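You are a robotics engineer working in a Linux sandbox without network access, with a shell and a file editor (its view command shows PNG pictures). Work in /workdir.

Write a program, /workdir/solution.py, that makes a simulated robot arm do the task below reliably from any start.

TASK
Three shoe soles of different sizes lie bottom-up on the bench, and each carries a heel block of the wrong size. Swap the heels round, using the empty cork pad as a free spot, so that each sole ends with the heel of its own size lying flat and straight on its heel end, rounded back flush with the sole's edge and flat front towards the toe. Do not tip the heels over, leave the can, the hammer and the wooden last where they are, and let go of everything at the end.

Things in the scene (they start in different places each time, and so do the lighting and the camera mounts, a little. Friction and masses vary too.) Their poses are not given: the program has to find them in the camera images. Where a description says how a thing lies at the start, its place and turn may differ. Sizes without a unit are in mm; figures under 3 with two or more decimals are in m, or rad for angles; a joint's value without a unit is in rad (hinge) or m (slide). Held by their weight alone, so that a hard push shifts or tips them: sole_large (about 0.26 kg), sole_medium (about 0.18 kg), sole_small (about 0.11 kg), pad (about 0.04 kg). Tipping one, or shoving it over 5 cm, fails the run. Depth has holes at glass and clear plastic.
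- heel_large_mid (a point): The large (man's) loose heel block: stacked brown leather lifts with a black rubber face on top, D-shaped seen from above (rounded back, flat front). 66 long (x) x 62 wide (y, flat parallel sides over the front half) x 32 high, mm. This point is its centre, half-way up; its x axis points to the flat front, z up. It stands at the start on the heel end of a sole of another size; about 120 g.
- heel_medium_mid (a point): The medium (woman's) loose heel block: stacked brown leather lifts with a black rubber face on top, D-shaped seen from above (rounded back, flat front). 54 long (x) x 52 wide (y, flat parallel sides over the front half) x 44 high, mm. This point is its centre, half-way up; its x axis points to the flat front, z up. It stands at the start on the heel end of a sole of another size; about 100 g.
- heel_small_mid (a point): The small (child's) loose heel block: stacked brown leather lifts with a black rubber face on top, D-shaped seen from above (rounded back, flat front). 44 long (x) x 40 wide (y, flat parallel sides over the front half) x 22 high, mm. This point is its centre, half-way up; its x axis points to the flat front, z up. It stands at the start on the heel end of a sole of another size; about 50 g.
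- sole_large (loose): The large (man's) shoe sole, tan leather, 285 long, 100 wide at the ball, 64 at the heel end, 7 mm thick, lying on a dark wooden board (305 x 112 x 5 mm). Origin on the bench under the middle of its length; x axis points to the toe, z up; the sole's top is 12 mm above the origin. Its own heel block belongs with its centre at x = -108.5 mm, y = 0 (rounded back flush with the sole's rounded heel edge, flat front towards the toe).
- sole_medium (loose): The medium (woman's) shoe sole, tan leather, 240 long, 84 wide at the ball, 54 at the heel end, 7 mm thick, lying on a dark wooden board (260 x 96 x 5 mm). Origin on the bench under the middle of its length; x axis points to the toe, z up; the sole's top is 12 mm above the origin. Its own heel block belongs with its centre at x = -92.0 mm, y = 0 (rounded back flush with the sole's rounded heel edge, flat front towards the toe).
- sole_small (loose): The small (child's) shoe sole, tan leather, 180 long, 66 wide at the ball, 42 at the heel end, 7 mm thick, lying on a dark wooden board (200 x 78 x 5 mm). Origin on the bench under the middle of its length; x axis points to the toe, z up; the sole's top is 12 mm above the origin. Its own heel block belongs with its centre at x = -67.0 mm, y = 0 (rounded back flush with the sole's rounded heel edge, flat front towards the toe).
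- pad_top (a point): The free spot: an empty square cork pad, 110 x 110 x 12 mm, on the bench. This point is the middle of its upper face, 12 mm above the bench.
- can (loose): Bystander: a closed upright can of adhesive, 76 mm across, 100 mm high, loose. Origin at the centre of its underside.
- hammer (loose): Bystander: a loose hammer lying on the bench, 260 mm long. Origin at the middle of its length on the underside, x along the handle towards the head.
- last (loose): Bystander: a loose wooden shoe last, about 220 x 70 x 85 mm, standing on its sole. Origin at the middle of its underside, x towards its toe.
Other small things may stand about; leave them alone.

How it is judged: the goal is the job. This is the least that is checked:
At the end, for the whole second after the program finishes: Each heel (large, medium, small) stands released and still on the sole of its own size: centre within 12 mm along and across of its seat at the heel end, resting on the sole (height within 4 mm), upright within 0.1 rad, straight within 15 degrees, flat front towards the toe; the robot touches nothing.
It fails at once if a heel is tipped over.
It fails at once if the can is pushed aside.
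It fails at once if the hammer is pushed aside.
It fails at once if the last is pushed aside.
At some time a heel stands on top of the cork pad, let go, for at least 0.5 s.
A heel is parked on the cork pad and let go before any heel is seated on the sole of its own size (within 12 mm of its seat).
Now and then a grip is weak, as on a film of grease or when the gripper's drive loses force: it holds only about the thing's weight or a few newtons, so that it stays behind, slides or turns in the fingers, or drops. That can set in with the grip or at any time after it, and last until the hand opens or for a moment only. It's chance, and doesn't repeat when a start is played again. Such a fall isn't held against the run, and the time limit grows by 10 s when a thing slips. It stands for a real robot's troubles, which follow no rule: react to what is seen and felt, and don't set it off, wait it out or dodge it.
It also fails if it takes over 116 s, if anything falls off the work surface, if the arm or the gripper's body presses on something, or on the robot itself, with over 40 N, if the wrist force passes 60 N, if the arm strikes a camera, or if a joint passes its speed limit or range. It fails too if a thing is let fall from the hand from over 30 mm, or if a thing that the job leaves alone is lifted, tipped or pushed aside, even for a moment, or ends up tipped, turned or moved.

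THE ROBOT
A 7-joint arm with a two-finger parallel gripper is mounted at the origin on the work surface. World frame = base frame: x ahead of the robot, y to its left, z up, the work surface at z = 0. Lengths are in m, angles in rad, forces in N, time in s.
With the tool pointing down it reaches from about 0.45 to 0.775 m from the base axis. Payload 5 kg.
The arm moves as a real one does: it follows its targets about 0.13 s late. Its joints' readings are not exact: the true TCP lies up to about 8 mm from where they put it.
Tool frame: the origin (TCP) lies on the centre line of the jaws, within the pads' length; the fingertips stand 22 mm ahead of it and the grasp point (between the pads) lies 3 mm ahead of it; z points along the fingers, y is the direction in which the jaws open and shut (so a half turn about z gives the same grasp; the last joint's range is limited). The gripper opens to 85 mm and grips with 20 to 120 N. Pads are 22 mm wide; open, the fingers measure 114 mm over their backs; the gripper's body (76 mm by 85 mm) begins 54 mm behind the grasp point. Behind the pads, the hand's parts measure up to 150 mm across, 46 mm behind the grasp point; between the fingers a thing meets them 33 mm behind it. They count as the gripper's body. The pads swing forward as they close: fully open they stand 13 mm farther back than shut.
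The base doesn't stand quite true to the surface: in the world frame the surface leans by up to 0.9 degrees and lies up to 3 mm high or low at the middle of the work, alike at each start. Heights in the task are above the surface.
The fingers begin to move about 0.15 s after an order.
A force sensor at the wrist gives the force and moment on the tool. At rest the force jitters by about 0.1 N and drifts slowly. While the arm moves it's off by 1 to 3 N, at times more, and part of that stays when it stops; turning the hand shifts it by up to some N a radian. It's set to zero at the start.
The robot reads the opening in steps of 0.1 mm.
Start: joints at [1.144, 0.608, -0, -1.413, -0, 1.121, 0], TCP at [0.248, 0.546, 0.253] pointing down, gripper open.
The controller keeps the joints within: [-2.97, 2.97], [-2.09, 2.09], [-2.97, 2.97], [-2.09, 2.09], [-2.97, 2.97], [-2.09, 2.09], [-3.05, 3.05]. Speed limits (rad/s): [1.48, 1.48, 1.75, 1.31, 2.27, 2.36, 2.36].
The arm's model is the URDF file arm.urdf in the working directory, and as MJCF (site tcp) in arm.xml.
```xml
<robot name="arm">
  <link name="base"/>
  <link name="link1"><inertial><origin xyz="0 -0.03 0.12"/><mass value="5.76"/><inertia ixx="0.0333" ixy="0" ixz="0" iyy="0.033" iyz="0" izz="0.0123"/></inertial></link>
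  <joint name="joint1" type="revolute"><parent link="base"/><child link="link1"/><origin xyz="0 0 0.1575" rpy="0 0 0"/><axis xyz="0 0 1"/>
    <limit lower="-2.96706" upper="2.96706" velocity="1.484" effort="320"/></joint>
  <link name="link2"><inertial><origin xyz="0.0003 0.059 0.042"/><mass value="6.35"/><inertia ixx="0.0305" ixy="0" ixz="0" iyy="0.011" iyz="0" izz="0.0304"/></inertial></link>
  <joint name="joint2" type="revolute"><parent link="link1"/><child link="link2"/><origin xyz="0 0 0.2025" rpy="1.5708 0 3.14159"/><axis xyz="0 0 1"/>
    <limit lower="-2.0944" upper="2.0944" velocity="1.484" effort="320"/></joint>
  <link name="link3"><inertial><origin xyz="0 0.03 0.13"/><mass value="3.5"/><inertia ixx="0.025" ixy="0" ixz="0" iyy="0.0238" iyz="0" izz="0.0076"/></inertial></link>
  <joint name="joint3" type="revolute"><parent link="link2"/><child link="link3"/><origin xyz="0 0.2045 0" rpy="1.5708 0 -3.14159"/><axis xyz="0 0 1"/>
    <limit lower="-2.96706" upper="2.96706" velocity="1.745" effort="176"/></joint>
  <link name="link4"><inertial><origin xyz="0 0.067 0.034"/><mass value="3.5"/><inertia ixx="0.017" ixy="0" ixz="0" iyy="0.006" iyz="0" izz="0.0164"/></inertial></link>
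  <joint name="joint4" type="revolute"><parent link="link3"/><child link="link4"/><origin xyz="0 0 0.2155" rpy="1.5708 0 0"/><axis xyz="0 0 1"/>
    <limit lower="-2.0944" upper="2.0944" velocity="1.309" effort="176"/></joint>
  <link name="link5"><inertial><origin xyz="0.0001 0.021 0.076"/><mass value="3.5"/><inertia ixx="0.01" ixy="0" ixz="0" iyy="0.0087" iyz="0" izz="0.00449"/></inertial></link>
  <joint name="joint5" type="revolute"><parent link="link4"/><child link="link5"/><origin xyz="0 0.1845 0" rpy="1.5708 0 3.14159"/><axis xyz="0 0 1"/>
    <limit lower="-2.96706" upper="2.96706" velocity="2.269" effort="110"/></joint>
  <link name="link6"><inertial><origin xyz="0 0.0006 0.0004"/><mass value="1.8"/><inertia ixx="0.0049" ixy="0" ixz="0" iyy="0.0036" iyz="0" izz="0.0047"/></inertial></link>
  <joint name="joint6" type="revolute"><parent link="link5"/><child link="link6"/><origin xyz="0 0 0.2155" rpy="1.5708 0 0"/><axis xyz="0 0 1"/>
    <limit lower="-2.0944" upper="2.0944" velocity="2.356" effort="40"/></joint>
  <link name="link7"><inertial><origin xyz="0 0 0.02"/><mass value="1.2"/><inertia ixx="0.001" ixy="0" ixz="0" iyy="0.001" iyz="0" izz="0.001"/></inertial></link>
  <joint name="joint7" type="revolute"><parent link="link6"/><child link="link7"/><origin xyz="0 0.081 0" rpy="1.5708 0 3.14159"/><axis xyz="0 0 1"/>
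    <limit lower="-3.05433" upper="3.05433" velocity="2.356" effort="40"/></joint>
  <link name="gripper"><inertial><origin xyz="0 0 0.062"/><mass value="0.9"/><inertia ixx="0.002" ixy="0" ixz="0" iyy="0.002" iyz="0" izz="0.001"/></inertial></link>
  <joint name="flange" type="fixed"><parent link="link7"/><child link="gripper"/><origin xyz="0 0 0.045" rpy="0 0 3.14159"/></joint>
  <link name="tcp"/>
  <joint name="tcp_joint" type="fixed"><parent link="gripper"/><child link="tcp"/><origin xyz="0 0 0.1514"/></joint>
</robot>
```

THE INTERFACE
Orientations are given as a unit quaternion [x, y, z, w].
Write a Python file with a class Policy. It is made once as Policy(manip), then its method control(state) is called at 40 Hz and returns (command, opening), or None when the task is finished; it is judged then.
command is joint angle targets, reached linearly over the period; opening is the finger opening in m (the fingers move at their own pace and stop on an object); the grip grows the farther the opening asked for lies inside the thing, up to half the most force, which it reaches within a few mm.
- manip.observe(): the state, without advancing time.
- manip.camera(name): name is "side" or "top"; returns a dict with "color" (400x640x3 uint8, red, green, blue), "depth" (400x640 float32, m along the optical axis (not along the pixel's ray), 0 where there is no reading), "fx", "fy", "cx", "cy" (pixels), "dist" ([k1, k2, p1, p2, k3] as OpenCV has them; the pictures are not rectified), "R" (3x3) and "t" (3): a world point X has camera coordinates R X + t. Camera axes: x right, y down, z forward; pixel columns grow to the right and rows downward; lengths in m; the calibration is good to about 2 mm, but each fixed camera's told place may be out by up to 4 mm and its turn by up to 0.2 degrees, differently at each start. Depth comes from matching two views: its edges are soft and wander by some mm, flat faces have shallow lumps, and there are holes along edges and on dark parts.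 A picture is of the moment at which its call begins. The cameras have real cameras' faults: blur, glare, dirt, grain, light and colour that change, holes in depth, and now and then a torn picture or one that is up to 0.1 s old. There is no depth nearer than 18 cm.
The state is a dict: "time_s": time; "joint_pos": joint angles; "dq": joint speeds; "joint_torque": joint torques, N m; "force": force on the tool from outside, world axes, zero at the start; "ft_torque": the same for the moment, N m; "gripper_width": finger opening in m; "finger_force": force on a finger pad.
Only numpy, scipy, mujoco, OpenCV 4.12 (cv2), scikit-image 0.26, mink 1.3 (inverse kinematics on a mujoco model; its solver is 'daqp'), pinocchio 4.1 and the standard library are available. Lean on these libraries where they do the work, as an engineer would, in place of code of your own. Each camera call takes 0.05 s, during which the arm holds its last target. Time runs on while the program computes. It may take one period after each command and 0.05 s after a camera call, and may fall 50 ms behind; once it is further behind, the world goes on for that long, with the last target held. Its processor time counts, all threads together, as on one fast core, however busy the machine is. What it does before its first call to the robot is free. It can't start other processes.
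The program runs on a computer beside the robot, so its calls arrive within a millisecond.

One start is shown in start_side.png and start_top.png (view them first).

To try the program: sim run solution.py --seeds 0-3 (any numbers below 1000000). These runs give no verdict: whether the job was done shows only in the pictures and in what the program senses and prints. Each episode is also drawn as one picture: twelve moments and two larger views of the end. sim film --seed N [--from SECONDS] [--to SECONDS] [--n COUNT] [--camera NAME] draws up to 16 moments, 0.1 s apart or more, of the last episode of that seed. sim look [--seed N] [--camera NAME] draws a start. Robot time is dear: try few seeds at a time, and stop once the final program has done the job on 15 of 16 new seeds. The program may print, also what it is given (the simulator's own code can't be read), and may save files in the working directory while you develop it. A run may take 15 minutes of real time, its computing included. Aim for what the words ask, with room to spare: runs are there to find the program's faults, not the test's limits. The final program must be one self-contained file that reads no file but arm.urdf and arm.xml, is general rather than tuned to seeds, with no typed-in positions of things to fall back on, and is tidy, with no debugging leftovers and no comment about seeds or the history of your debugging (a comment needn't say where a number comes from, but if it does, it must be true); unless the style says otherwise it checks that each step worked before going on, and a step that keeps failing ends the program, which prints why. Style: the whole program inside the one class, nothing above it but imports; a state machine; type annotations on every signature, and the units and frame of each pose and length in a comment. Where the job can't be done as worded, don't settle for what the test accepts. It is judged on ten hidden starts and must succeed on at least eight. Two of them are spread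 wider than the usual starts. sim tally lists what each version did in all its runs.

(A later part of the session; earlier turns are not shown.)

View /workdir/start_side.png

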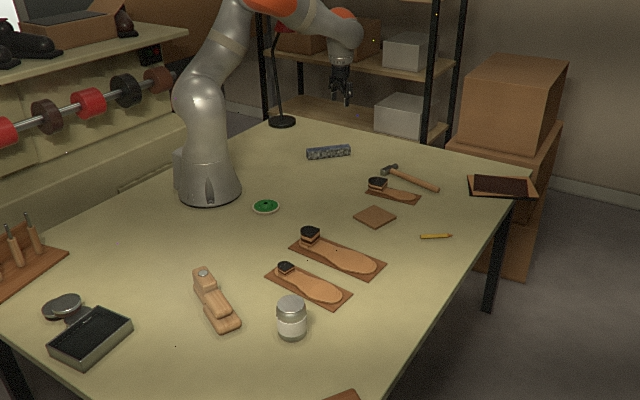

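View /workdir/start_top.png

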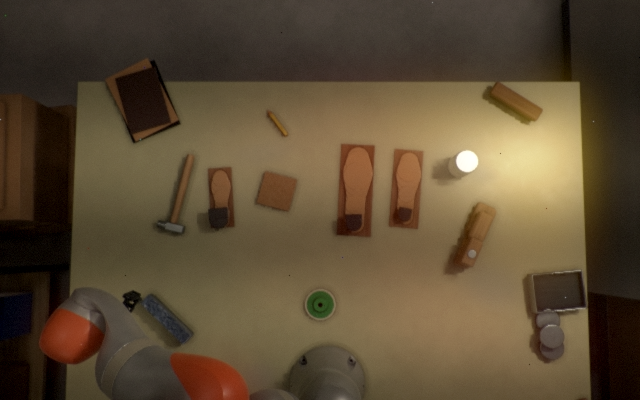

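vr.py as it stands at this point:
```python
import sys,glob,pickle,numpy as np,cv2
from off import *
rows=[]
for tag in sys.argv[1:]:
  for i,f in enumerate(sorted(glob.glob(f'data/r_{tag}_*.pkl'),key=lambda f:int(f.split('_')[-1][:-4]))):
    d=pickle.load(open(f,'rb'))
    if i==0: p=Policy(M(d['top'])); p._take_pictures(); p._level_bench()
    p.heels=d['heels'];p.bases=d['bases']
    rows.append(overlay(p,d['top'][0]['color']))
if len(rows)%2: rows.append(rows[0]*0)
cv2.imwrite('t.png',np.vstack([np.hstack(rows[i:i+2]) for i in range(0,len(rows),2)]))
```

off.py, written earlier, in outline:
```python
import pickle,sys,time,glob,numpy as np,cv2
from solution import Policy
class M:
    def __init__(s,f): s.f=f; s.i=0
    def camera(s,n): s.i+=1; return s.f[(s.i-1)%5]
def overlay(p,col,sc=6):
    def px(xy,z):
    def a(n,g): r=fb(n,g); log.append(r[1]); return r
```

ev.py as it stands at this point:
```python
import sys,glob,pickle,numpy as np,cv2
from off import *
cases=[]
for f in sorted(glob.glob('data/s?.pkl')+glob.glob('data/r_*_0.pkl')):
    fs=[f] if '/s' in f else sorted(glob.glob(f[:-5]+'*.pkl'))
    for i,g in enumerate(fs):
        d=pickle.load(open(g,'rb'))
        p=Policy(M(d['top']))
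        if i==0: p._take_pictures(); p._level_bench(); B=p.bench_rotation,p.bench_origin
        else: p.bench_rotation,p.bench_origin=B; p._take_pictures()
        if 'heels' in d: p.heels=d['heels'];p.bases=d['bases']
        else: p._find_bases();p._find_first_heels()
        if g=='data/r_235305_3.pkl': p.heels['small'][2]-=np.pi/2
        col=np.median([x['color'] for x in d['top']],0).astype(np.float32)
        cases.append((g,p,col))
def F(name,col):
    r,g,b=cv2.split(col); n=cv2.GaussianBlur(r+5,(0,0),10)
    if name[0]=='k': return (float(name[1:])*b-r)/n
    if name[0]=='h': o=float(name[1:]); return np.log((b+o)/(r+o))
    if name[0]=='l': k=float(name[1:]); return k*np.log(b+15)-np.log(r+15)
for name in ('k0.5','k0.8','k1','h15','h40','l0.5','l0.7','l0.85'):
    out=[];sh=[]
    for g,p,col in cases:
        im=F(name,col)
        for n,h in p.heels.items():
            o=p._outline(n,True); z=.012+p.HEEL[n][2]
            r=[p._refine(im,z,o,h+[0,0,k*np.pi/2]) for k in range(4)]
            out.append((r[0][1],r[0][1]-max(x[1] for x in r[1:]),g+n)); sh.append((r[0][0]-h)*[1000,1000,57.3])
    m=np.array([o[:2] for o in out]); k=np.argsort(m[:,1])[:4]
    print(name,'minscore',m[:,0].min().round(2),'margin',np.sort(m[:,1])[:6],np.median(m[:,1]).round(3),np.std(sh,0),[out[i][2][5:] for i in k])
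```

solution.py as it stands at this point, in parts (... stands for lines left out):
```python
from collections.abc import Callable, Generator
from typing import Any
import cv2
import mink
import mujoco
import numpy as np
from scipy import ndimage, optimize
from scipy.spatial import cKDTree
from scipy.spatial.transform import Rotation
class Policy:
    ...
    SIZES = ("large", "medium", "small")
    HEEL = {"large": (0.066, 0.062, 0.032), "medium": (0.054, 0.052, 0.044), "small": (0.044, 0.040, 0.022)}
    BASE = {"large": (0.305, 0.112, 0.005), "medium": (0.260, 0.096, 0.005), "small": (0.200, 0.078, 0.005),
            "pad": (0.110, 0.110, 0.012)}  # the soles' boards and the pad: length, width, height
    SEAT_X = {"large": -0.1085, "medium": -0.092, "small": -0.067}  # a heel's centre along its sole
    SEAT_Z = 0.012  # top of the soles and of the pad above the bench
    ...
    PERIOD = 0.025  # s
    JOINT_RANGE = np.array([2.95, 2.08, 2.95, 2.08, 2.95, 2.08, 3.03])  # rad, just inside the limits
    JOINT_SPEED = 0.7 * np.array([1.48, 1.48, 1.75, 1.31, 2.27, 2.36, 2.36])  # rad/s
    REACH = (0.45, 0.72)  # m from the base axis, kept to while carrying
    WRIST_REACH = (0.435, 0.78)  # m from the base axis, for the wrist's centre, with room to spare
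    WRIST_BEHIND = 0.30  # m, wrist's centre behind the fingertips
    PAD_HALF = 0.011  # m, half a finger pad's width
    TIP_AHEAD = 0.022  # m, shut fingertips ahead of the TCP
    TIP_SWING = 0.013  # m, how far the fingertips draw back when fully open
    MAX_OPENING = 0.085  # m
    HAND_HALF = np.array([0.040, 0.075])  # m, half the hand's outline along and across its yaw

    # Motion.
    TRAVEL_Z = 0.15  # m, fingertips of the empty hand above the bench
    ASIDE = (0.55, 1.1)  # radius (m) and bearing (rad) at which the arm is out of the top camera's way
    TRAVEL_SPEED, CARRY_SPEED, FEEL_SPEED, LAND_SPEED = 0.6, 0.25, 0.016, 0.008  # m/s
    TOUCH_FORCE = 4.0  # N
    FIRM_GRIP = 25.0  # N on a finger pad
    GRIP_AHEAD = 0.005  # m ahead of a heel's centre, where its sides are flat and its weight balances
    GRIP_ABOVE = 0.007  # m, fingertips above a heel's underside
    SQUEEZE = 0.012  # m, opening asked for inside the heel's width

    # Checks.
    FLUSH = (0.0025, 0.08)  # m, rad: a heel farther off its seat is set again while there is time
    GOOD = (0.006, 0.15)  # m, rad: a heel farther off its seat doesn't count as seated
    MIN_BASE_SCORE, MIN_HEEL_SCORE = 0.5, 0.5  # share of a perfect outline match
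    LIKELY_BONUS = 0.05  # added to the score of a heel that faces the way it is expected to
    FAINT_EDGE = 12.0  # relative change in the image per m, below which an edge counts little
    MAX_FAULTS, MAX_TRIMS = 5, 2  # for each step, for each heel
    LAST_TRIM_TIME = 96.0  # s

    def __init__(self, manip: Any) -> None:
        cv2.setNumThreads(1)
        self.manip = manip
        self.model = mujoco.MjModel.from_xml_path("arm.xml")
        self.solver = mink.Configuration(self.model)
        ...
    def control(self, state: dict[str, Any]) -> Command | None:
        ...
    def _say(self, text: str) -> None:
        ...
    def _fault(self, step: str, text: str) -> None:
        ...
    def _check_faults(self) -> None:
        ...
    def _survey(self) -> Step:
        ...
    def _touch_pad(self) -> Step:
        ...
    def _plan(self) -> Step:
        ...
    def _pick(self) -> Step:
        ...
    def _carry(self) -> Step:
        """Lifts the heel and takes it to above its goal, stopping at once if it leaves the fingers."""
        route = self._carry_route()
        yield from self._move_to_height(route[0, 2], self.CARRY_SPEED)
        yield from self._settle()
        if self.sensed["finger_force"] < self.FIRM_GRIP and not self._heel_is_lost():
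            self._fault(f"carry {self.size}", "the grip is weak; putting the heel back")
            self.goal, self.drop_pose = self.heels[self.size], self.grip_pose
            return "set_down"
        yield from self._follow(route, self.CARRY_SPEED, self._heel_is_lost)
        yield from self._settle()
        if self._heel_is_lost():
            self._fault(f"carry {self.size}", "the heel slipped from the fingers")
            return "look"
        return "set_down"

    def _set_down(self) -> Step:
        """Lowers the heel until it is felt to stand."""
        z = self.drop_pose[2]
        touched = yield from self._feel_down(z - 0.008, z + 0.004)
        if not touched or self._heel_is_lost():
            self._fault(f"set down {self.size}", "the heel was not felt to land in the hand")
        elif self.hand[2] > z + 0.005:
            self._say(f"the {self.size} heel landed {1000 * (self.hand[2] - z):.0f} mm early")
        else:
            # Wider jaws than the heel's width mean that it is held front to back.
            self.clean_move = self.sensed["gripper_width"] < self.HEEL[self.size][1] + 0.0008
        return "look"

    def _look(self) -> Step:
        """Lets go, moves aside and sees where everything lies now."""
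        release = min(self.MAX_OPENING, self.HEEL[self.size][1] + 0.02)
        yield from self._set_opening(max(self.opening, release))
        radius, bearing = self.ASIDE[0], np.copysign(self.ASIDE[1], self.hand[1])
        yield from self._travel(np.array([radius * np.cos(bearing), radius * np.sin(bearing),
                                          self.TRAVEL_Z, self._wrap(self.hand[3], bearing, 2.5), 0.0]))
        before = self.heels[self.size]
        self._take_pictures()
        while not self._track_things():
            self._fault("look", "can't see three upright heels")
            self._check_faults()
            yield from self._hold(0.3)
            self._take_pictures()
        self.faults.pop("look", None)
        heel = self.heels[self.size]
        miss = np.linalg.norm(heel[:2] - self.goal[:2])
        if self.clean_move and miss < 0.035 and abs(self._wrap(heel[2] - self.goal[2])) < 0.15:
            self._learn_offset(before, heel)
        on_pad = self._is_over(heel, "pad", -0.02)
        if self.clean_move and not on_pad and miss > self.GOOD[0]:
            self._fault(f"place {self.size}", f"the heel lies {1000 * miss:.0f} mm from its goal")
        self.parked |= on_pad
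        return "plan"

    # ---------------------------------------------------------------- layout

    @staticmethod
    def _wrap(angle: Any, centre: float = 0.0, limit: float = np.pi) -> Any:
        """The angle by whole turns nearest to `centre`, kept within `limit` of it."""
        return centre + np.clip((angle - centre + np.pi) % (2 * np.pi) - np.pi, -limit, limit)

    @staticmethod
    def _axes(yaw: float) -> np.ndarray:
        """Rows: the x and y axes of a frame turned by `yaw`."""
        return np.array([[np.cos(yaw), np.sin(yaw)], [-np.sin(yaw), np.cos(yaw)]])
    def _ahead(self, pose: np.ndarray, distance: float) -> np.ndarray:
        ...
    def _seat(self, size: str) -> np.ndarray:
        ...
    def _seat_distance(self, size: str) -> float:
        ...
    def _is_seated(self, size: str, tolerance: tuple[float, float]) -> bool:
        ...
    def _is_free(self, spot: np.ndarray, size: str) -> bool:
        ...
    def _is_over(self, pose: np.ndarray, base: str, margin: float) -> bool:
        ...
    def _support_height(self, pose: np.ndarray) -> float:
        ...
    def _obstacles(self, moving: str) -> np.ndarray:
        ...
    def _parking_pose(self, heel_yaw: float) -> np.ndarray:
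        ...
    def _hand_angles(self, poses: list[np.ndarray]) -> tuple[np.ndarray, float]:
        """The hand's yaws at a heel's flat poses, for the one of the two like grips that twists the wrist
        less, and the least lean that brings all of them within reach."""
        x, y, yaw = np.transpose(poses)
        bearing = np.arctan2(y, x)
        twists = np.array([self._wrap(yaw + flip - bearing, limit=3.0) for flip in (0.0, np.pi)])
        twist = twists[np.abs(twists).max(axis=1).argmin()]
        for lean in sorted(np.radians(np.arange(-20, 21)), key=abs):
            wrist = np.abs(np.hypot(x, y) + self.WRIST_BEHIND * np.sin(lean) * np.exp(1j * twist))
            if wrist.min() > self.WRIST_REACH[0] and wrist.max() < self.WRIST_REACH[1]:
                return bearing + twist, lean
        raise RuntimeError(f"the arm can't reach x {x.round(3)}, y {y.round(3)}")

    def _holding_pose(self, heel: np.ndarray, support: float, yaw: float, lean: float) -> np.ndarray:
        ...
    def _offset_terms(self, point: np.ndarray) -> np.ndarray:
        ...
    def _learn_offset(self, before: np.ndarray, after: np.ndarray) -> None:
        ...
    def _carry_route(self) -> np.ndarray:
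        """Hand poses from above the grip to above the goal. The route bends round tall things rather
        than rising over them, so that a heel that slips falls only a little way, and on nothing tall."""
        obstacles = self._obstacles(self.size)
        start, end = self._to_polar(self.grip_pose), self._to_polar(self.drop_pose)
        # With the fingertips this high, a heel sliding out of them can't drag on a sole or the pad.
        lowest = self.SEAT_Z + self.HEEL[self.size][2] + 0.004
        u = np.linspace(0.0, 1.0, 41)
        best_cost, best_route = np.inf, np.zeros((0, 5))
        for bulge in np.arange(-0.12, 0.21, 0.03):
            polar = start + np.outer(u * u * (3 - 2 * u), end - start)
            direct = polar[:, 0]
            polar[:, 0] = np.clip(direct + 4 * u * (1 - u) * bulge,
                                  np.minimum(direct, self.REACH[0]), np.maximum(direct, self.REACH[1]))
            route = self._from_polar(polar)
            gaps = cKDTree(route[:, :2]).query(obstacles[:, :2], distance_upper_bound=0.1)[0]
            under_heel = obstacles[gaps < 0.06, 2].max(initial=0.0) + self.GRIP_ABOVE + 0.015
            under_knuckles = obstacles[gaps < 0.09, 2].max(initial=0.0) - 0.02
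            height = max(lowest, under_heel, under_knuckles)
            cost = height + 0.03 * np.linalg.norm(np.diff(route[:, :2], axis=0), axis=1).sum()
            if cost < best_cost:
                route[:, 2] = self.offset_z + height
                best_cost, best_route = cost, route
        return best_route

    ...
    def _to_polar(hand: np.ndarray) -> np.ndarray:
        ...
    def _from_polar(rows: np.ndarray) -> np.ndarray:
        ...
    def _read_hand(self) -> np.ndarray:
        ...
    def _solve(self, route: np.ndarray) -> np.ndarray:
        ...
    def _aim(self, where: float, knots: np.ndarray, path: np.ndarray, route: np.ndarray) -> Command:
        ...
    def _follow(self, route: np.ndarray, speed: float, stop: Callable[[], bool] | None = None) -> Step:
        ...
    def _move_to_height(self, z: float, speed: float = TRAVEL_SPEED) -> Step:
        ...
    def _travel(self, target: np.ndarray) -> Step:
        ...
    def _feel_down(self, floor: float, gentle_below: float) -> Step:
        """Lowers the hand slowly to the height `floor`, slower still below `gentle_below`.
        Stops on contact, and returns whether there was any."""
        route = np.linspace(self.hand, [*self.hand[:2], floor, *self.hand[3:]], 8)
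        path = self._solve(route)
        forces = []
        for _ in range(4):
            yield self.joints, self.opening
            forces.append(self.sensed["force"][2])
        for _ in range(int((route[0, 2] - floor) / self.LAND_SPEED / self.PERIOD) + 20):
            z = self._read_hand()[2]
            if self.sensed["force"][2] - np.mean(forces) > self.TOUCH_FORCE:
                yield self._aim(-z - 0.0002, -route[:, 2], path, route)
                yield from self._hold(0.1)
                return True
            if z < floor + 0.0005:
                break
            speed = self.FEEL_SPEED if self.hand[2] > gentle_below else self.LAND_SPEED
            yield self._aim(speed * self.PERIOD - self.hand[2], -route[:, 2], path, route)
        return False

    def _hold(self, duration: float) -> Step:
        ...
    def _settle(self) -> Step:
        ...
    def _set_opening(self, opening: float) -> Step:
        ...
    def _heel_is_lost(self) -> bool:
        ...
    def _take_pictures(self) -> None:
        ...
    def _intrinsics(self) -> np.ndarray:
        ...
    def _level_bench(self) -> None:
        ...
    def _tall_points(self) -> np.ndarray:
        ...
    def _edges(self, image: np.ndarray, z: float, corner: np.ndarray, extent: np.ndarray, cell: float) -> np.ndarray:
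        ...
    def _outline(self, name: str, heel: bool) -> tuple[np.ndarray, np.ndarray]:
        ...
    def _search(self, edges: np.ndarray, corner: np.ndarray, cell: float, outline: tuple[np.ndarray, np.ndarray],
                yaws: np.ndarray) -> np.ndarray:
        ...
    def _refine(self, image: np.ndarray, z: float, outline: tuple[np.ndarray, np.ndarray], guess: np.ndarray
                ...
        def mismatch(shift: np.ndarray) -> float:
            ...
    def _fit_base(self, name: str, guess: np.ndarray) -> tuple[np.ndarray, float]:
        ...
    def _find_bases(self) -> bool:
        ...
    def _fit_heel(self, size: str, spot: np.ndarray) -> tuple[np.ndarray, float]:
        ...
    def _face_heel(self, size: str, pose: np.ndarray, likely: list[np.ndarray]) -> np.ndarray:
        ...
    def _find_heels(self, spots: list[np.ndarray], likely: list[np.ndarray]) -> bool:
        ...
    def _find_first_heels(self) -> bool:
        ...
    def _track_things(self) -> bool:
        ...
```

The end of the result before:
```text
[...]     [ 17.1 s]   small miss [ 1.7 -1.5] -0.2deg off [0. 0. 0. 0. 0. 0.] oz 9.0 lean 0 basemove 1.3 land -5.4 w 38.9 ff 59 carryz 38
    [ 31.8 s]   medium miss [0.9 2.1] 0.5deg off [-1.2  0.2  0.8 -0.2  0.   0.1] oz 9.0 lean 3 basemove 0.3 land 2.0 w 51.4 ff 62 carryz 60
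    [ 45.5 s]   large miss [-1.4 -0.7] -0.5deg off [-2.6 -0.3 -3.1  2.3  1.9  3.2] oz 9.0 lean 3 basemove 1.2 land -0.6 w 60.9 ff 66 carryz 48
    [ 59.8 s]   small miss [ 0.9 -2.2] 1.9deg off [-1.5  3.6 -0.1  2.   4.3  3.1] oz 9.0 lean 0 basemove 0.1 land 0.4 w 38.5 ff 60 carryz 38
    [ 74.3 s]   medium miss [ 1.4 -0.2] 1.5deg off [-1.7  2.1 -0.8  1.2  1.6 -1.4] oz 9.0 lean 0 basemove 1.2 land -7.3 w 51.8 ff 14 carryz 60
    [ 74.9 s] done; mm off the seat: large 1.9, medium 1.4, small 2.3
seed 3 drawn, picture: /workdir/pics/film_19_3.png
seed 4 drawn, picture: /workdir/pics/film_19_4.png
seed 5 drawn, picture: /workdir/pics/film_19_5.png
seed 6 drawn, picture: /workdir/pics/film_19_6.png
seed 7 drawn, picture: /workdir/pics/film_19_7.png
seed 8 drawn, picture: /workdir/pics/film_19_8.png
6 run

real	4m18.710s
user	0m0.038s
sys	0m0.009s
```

```bash
cd /workdir; python -c "
import numpy as np
np.set_printoptions(precision=1,suppress=True,linewidth=200,threshold=100000)
for tag,t0,t1 in (('113742',8.5,15),('70505',18.5,24.5),('199363',9,15)):
  a=np.load(f'data/log_{tag}.npy');a[:,[1,2,3,9,11]]*=1000
  print(a[(a[:,0]>t0)&(a[:,0]<t1)][::8][:,[0,1,2,3,8,9,10,11]])"; python vr.py 113742 70505; sim film --seed 6 --from 9 --to 15.5 --n 12 --camera side
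```

View /workdir/t.png

```text
[[   8.5  556.7   28.1   38.     0.2   85.1    0.    85. ]
 [   8.7  556.7   28.1   34.8    0.4   85.1    0.    85. ]
 [   8.9  556.7   28.1   31.6    0.2   85.1    0.    85. ]
 [   9.1  556.7   28.1   28.4   -0.2   85.1    0.    85. ]
 [   9.3  556.7   28.1   25.2    0.3   85.1    0.    85. ]
 [   9.5  556.7   28.1   22.     0.    85.1    0.    85. ]
 [   9.7  556.7   28.1   22.    -0.3   85.1    0.    81.1]
 [   9.9  556.7   28.1   22.    -0.2   79.7    0.    65.3]
 [  10.1  556.7   28.1   22.     0.    63.9    0.    49.6]
 [  10.3  556.7   28.1   22.     0.2   48.1    0.    33.9]
 [  10.5  556.7   28.1   22.    14.6   38.6   58.5   28. ]
 [  10.7  556.7   28.1   26.4    0.1   38.5   59.9   28. ]
 [  10.9  556.7   28.1   42.3   -0.2   38.5   60.    28. ]
 [  11.1  556.7   28.1   42.3   -0.1   38.5   60.    28. ]
 [  11.3  550.1   18.7   42.3   -0.8   38.5   60.    28. ]
 [  11.5  554.5  -21.6   42.3    0.1   38.5   60.    28. ]
 [  11.7  563.7  -70.7   42.3   -0.2   38.5   60.    28. ]
 [  11.9  571.2 -120.1   42.3   -0.1   38.5   60.    28. ]
 [  12.1  576.2 -169.9   42.3   -0.    38.5   60.    28. ]
 [  12.3  578.5 -219.8   42.3   -0.4   38.5   60.    28. ]
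 [  12.5  578.3 -269.8   42.3   -1.5   38.5   60.    28. ]
 [  12.7  576.8 -319.8   42.3   -0.6   39.9    6.1   28. ]
 [  12.9  578.3 -361.8   42.3   -0.3   37.8   62.2   28. ]
 [  13.1  583.2 -372.    42.3   -0.4   37.8   62.2   28. ]
 [  13.3  583.2 -372.    42.3   -0.8   37.8   62.2   28. ]
 [  13.5  583.2 -372.    41.5   -0.6   37.8   62.2   28. ]
 [  13.7  583.2 -372.    38.3   -0.7   37.8   62.2   28. ]
 [  13.9  583.2 -372.    35.1   -0.7   37.8   62.2   28. ]
 [  14.1  583.2 -372.    31.9   -0.2   37.8   62.2   28. ]
 [  14.3  583.2 -372.    28.7   -0.6   37.8   62.2   28. ]
 [  14.5  583.2 -372.    29.7    8.8   37.8   63.4   28. ]
 [  14.7  583.2 -372.    29.7   -0.4   37.8   62.4   43.1]
 [  14.9  583.2 -372.    29.7    0.2   44.4    0.    58.1]]
[[ 18.5 597.9 -66.4  36.7   0.   85.1   0.   85. ]
 [ 18.7 597.9 -66.4  33.5  -0.   85.1   0.   85. ]
 [ 18.9 597.9 -66.4  30.3   0.6  85.1   0.   85. ]
 [ 19.1 597.9 -66.4  28.3  -0.5  85.1   0.   85. ]
 [ 19.3 597.9 -66.4  28.3  -0.   85.1   0.   73.2]
 [ 19.5 597.9 -66.4  28.3  -0.5  71.7   0.   57.5]
 [ 19.7 597.9 -66.4  28.3  -0.2  56.1   0.   41.8]
 [ 19.9 597.9 -66.4  28.3  -0.5  40.3   0.1  28. ]
 [ 20.1 597.9 -66.4  28.3  11.5  38.5  59.1  28. ]
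 [ 20.3 597.9 -66.4  43.4  -1.9  38.5  60.1  28. ]
 [ 20.5 597.9 -66.4  48.6   0.3  38.5  60.1  28. ]
 [ 20.7 595.4 -65.4  48.6  -0.6  38.5  60.1  28. ]
 [ 20.9 589.8 -40.1  48.6  -0.4  38.5  60.2  28. ]
 [ 21.1 593.5   8.4  48.6  -0.5  38.5  60.2  28. ]
 [ 21.3 597.9  58.2  48.6  -0.8  38.5  60.2  28. ]
 [ 21.5 600.4 108.1  48.6  -0.3  38.5  60.2  28. ]
 [ 21.7 600.6 158.1  48.6  -1.2  38.5  60.2  28. ]
 [ 21.9 598.4 208.1  48.6  -1.   38.5  60.2  28. ]
 [ 22.1 594.6 257.9  48.6  -1.1  38.5  60.1  28. ]
 [ 22.3 591.4 306.8  48.6  -0.4  38.5  60.1  28. ]
 [ 22.5 596.6 332.2  48.6  -0.1  38.5  60.1  28. ]
 [ 22.7 597.5 333.   48.6  -0.6  38.5  60.1  28. ]
 [ 22.9 597.5 333.   48.6  -0.7  38.5  60.1  28. ]
 [ 23.1 597.5 333.   46.2  -0.4  38.1  64.7  28. ]
 [ 23.3 597.5 333.   43.   -1.   38.1  64.3  28. ]
 [ 23.5 597.5 333.   39.8  -1.   38.1  64.3  28. ]
 [ 23.7 597.5 333.   36.6  -0.4  38.1  64.3  28. ]
 [ 23.9 597.5 333.   33.4  -0.9  38.1  64.3  28. ]
 [ 24.1 597.5 333.   33.7  10.4  38.1  65.7  28. ]
 [ 24.3 597.5 333.   33.7   0.6  38.1  64.6  39.3]]
[[   9.   572.3 -161.8   27.5    0.2   85.1    0.    85. ]
 [   9.2  572.3 -161.8   26.7   -0.5   85.1    0.    85. ]
 [   9.4  572.3 -161.8   26.7   -0.    83.5    0.    69.3]
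 [   9.6  572.3 -161.8   26.7   -0.1   67.9    0.    53.6]
 [   9.8  572.3 -161.8   26.7   -0.    52.1    0.    37.8]
 [  10.   572.3 -161.8   26.7    9.9   38.6   59.2   28. ]
 [  10.2  572.3 -161.8   28.    10.1   38.6   59.2   28. ]
 [  10.4  572.3 -161.8   45.6   -1.3   38.5   60.2   28. ]
 [  10.6  572.3 -161.8   47.     0.3   38.5   60.2   28. ]
 [  10.8  570.3 -168.2   47.    -0.4   38.5   60.2   28. ]
 [  11.   559.  -200.2   47.    -0.9   38.5   60.2   28. ]
 [  11.2  539.  -246.    47.    -0.6   38.5   60.2   28. ]
 [  11.4  515.3 -290.    47.    -0.5   38.5   60.2   28. ]
 [  11.6  492.4 -325.4   47.     0.4   39.3   30.    28. ]
 [  11.8  485.3 -335.3   47.     0.3   39.6   12.9   28. ]
 [  12.   485.3 -335.3   47.    -0.5   39.6   12.9   28. ]
 [  12.2  485.3 -335.3   47.    -0.5   39.6   12.9   28. ]
 [  12.4  485.3 -335.3   44.2   -0.3   39.6   12.9   28. ]
 [  12.6  485.3 -335.3   41.    -0.6   39.6   12.9   28. ]
 [  12.8  485.3 -335.3   37.8   -0.5   39.6   12.9   28. ]
 [  13.   485.3 -335.3   34.6   -0.5   39.6   12.9   28. ]
 [  13.2  485.3 -335.3   31.4   -0.8   39.6   12.9   28. ]
 [  13.4  485.3 -335.3   29.4   -0.2   39.6   12.9   28. ]
 [  13.6  485.3 -335.3   27.8   -0.4   39.6   12.9   28. ]
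 [  13.8  485.3 -335.3   26.2   -0.3   39.6   12.9   28. ]
 [  14.   485.3 -335.3   24.6    1.3   39.6   13.    28. ]
 [  14.2  485.3 -335.3   23.     1.4   39.8   12.9   28. ]
 [  14.4  485.3 -335.3   21.4    1.1   39.8   12.9   28. ]
 [  14.6  485.3 -335.3   21.3   41.7   39.1   58.2   28. ]
 [  14.8  485.3 -335.3   21.3    4.9   38.8   59.5   35.5]]
picture: /workdir/pics/part_0_6.png
```

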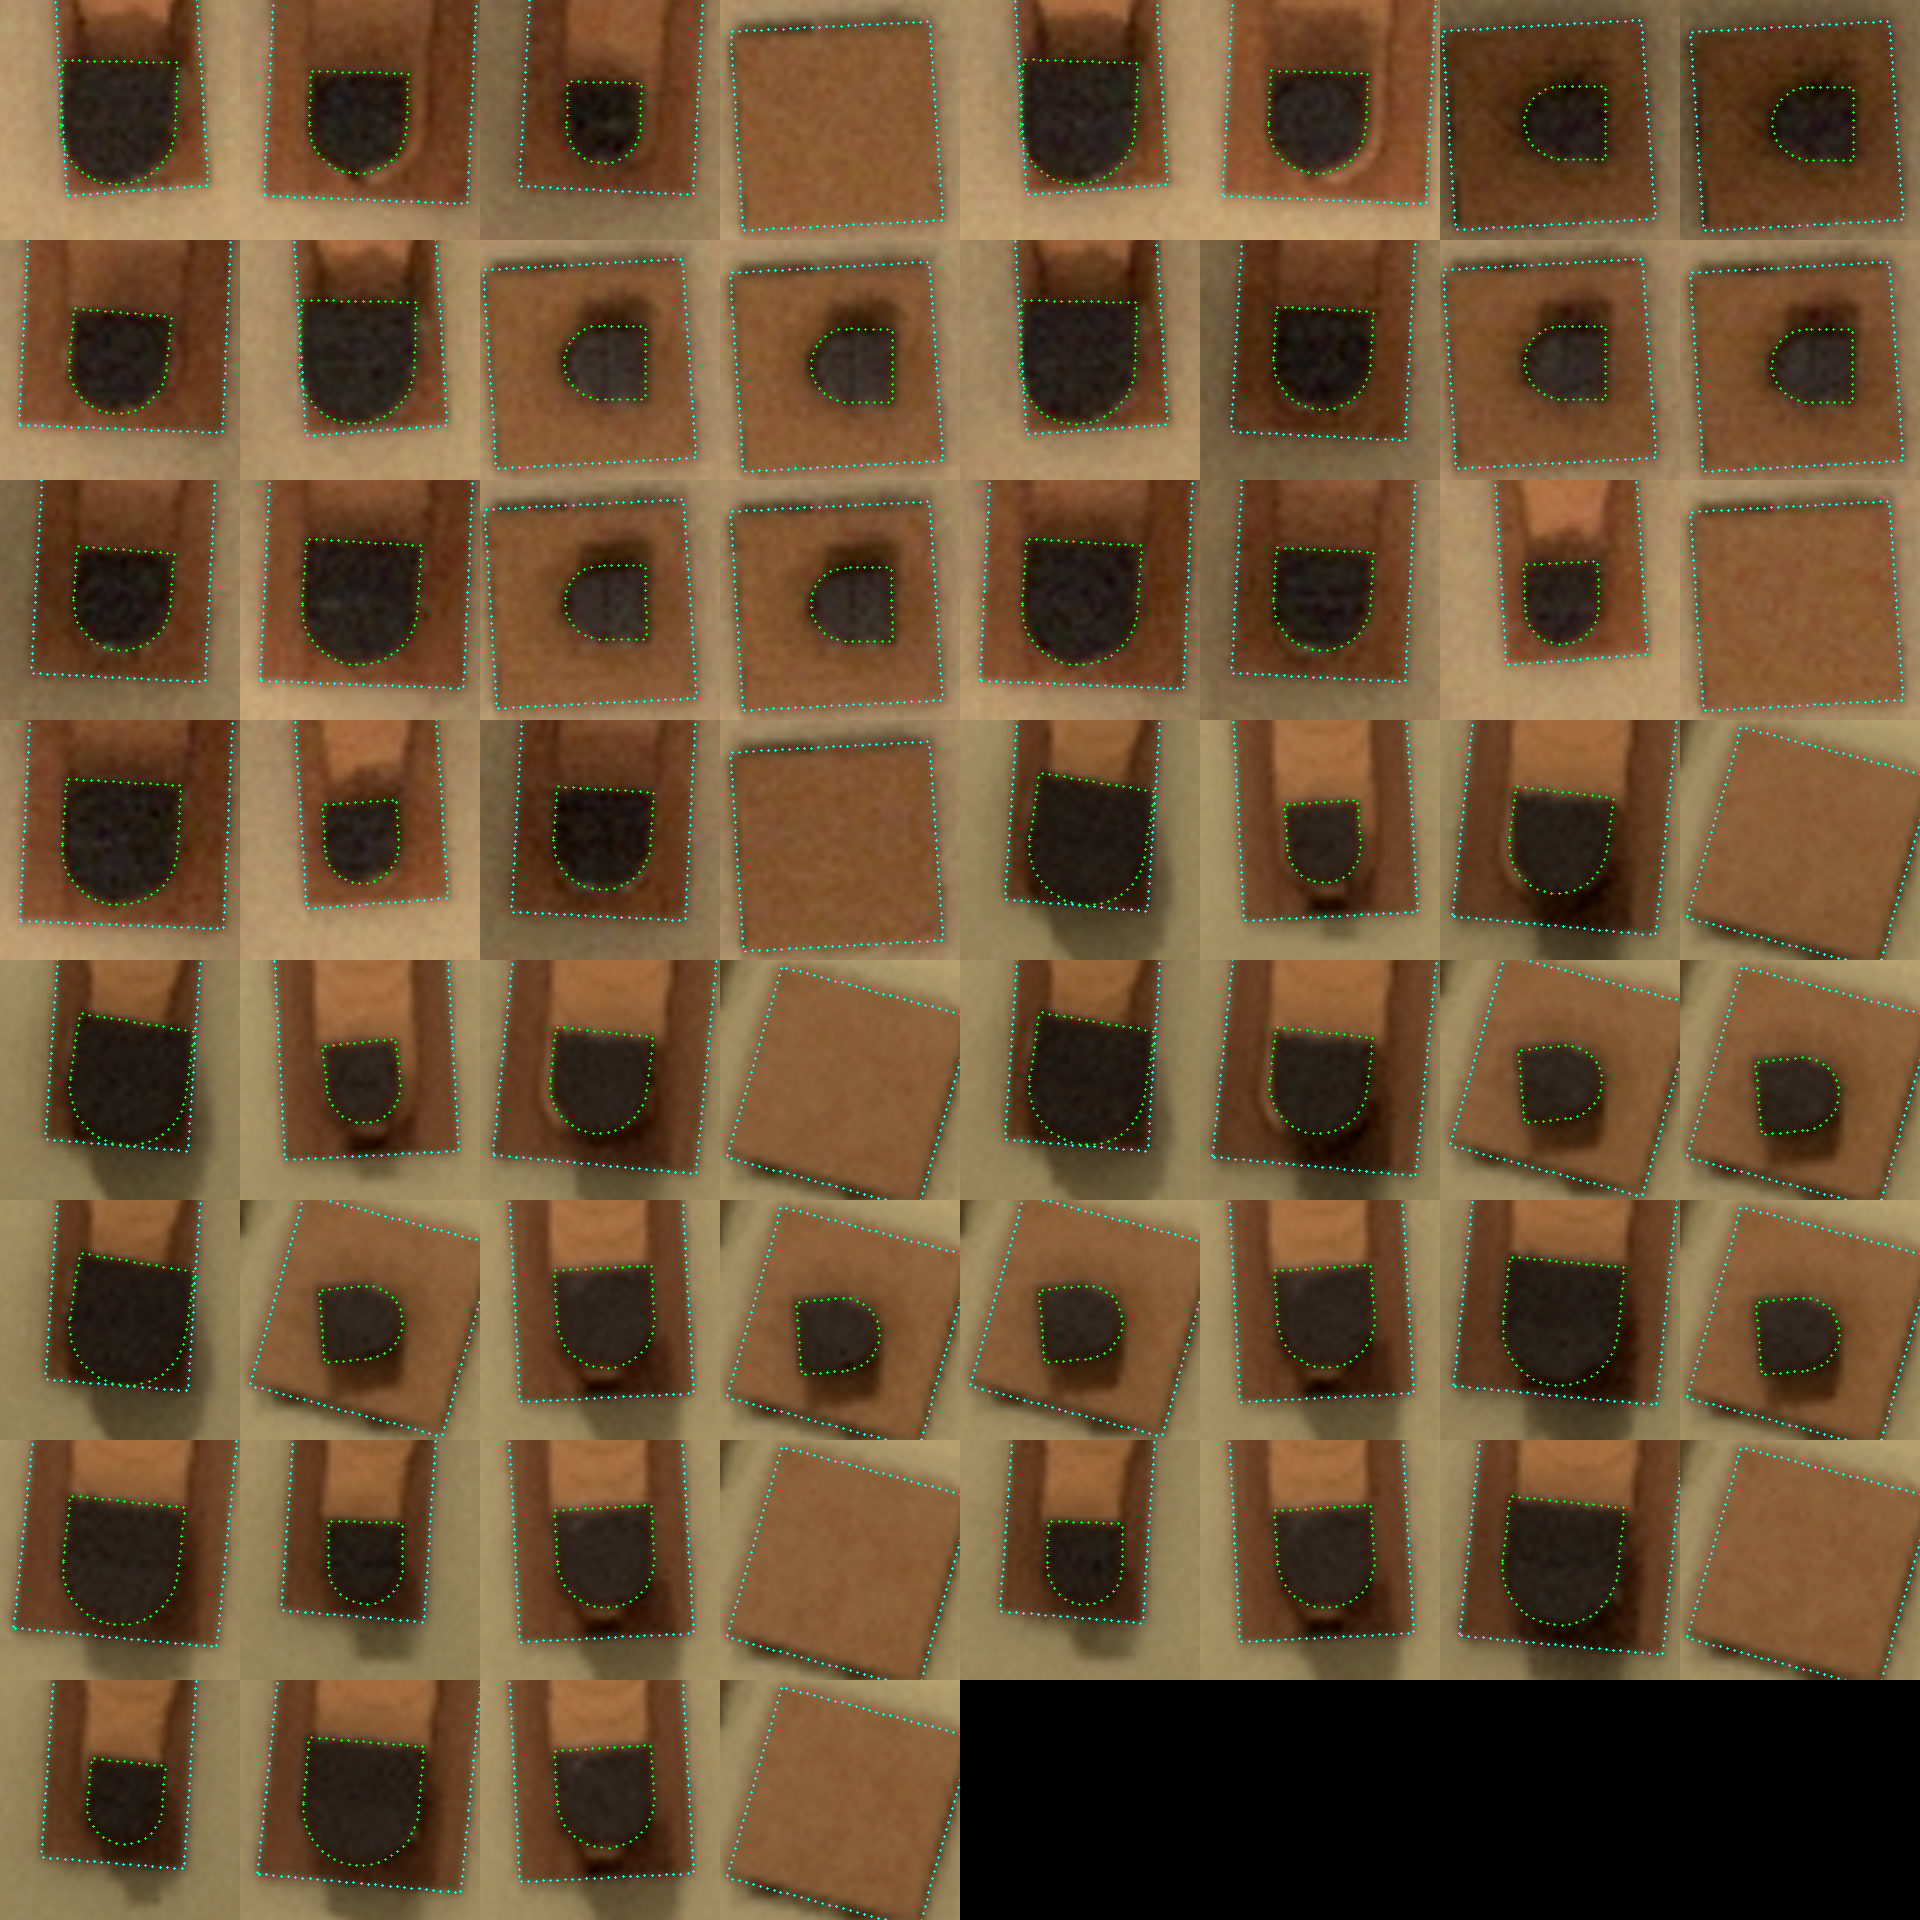

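```bash
cd /workdir; cat > ed.py <<'E'
s=open('solution.py').read()
def R(a,b):
    global s
    assert s.count(a)==1,(a,s.count(a)); s=s.replace(a,b)
R("    TOUCH_FORCE = 4.0  # N\n","    TOUCH_FORCE, SOFT_TOUCH_FORCE = 4.0, 1.0  # N: at once, and averaged where a weakly held heel may land\n")
R('''        """Lowers the hand slowly to the height `floor`, slower still below `gentle_below`.
        Stops on contact, and returns whether there was any."""''','''        """Lowers the hand slowly to the height `floor`; below `gentle_below` slower still, and heeding
        a softer touch. Stops on contact, and returns whether there was any."""''')
R('''        forces = []
        for _ in range(4):
            yield self.joints, self.opening
            forces.append(self.sensed["force"][2])
''','''        forces = []
        for _ in range(6):
            yield self.joints, self.opening
            forces.append(self.sensed["force"][2])
        rest = np.mean(forces)
''')
R('''            if self.sensed["force"][2] - np.mean(forces) > self.TOUCH_FORCE:
''','''            forces.append(self.sensed["force"][2])
            soft = z < gentle_below - 0.002 and np.mean(forces[-6:]) - rest > self.SOFT_TOUCH_FORCE
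            if soft or forces[-1] - rest > self.TOUCH_FORCE:
''')
R('''        if not touched or self._heel_is_lost():
            self._fault(f"set down {self.size}", "the heel was not felt to land in the hand")
        elif self.hand[2] > z + 0.005:
            self._say(f"the {self.size} heel landed {1000 * (self.hand[2] - z):.0f} mm early")
        else:
            # Wider jaws than the heel's width mean that it is held front to back.
            self.clean_move = self.sensed["gripper_width"] < self.HEEL[self.size][1] + 0.0008
''','''        if self._heel_is_lost():
            self._fault(f"set down {self.size}", "the heel slipped from the fingers")
            return "look"
        if not touched:
            self._fault(f"set down {self.size}", "the heel was not felt to land")
        elif self.hand[2] > z + 0.005:
            self._say(f"the {self.size} heel landed {1000 * (self.hand[2] - z):.0f} mm early")
        # Jaws wider than the heel's width mean that it is held front to back.
        self.clean_move = self.sensed["gripper_width"] < self.HEEL[self.size][1] + 0.0008
''')
R("LAST_TRIM_TIME = 96.0  # s","LAST_TRIM_TIME = 92.0  # s, after which a seated heel is left as it is")
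R('''        lowest = self.SEAT_Z + self.HEEL[self.size][2] + 0.004
''','''        lowest = self.SEAT_Z + self.HEEL[self.size][2] + 0.004
        if self._is_seated(self.size, (0.012, 0.3)):  # a trim needs no more than a hop
            lowest = self.SEAT_Z + self.GRIP_ABOVE + 0.008
''')
R('''        radius, bearing = self.ASIDE[0], np.copysign(self.ASIDE[1], self.hand[1])
        yield from self._travel(np.array([radius * np.cos(bearing), radius * np.sin(bearing),
                                          self.TRAVEL_Z, self._wrap(self.hand[3], bearing, 2.5), 0.0]))
        before = self.heels[self.size]
        self._take_pictures()
        while not self._track_things():
            self._fault("look", "can't see three upright heels")
            self._check_faults()
            yield from self._hold(0.3)
            self._take_pictures()
''','''        before = self.heels[self.size]
        radius, bearing = self.ASIDE[0], np.copysign(self.ASIDE[1], self.hand[1])
        while True:
            yaw = np.clip(self.hand[3], bearing - 2.0, bearing + 2.0)
            yield from self._travel(self._from_polar(np.array([[radius, bearing, self.TRAVEL_Z, yaw, 0.0]]))[0])
            self._take_pictures()
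            if self._track_things():
                break
            self._fault("look", "can't see three upright heels")
            self._check_faults()
            bearing = -bearing  # from the other side the arm casts other shadows
''')
R('''    def _wrap(angle: Any, centre: float = 0.0, limit: float = np.pi) -> Any:
        """The angle by whole turns nearest to `centre`, kept within `limit` of it."""
        return centre + np.clip((angle - centre + np.pi) % (2 * np.pi) - np.pi, -limit, limit)''',
'''    def _wrap(angle: Any, centre: float = 0.0) -> Any:
        """The angle, or array of angles, brought by whole turns to within a half turn of `centre`."""
        return centre + (angle - centre + np.pi) % (2 * np.pi) - np.pi''')
R("self._wrap(yaw + flip - bearing, limit=3.0) for flip in (0.0, np.pi)])","self._wrap(yaw + flip - bearing) for flip in (0.0, np.pi)]).clip(-3.0, 3.0)")
open('solution.py','w').write(s)
E
python ed.py; cat > ev3.py <<'E'
from off import *
for f in sorted(glob.glob('data/r_*_0.pkl')):
    d=pickle.load(open(f,'rb')); p=Policy(M(d['top'])); p.sensed=d['state']
    S=p._search; out=[]
    def srch(e,c,cell,o,y):
        r=S(e,c,cell,o,y)
        if cell==.004:
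            e2=e.copy(); grid=c+cell*np.moveaxis(np.indices(e.shape[:2]),0,-1); h=np.abs(o[0]).max(0)
            e2[np.all(np.abs((grid-r[:2])@p._axes(r[2]).T)<h+.006,-1)]=0
            r2=S(e2,c,cell,o,y)
            def sc(E,q):
                k=np.round((o[0]@p._axes(q[2])+q[:2]-c)/cell).astype(int); return (E[k[:,0],k[:,1]]*(o[1]@p._axes(q[2]))).sum(1).mean()
            out.append(f'{sc(e,r):.2f}/{sc(e2,r2):.2f}@{r2[:2].round(2)}')
        return r
    p._search=srch
    next(g:=p._survey()); next(g,None)
    T=p.clutter[p.clutter[:,2]>.055]
    cl=[(np.abs((T[:,:2]-q[:2])@p._axes(q[2]).T)-p.HAND_HALF).max(1).min() for q in [p._seat(s) for s in p.SIZES]+[p._parking_pose(p.heels['small'][2])]]
    ms=[]
    for g in sorted(glob.glob(f[:-5]+'*.pkl')):
        d=pickle.load(open(g,'rb')); p.manip=M(d['top']); p._take_pictures()
        ms.append([p._fit_heel(n,d['heels'][n])[1] for n in p.SIZES])
    print(f[7:],*out,'clear',np.array(cl),'minheel',np.min(ms,0))
E
OMP_NUM_THREADS=1 python ev3.py
```

```text
102040_0.pkl 0.92/0.40@[0.73 0.11] 0.89/0.35@[0.52 0.36] 0.88/0.63@[ 0.5  -0.56] 0.82/0.57@[ 0.29 -0.71] clear [0.073 0.276 0.533 0.16 ] minheel [0.827 0.814 0.782]
113742_0.pkl 0.93/0.41@[0.67 0.01] 0.90/0.37@[0.5  0.38] 0.86/0.50@[ 0.54 -0.52] 0.79/0.42@[ 0.29 -0.72] clear [0.562 0.396 0.761 0.049] minheel [0.825 0.818 0.77 ]
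128389_0.pkl 0.91/0.42@[0.49 0.02] 0.91/0.40@[0.55 0.2 ] 0.91/0.56@[ 0.48 -0.55] 0.87/0.32@[0.53 0.54] clear [0.207 0.35  0.537 0.045] minheel [0.766 0.777 0.741]
199363_0.pkl 0.92/0.41@[ 0.44 -0.42] 0.91/0.39@[ 0.45 -0.4 ] 0.88/0.63@[ 0.45 -0.48] 0.78/0.36@[ 0.29 -0.71] clear [0.412 0.163 0.599 0.072] minheel [0.798 0.77  0.728]
22409_0.pkl 0.93/0.40@[ 0.61 -0.35] 0.92/0.33@[ 0.51 -0.54] 0.69/0.58@[ 0.54 -0.53] 0.69/0.32@[ 0.57 -0.56] clear [0.213 0.024 0.604 0.433] minheel [0.748 0.789 0.652]
235305_0.pkl 0.90/0.41@[0.53 0.15] 0.90/0.34@[ 0.62 -0.06] 0.85/0.50@[ 0.51 -0.52] 0.79/0.30@[0.88 0.58] clear [0.147 0.461 0.257 0.756] minheel [0.804 0.807 0.707]
70505_0.pkl 0.89/0.40@[ 0.67 -0.07] 0.91/0.36@[ 0.46 -0.31] 0.87/0.56@[ 0.47 -0.47] 0.80/0.33@[ 0.4  -0.47] clear [0.504 0.248 0.037 0.675] minheel [0.696 0.761 0.763]
88226_0.pkl 0.93/0.42@[0.68 0.08] 0.91/0.36@[0.61 0.28] 0.85/0.60@[ 0.53 -0.47] 0.82/0.35@[ 0.48 -0.49] clear [0.188 0.328 0.537 0.045] minheel [0.78  0.808 0.757]
99844_0.pkl 0.81/0.39@[ 0.55 -0.04] 0.87/0.37@[ 0.54 -0.18] 0.77/0.48@[ 0.51 -0.46] 0.79/0.31@[0.88 0.57] clear [0.712 0.292 0.17  0.463] minheel [0.743 0.759 0.773]
```

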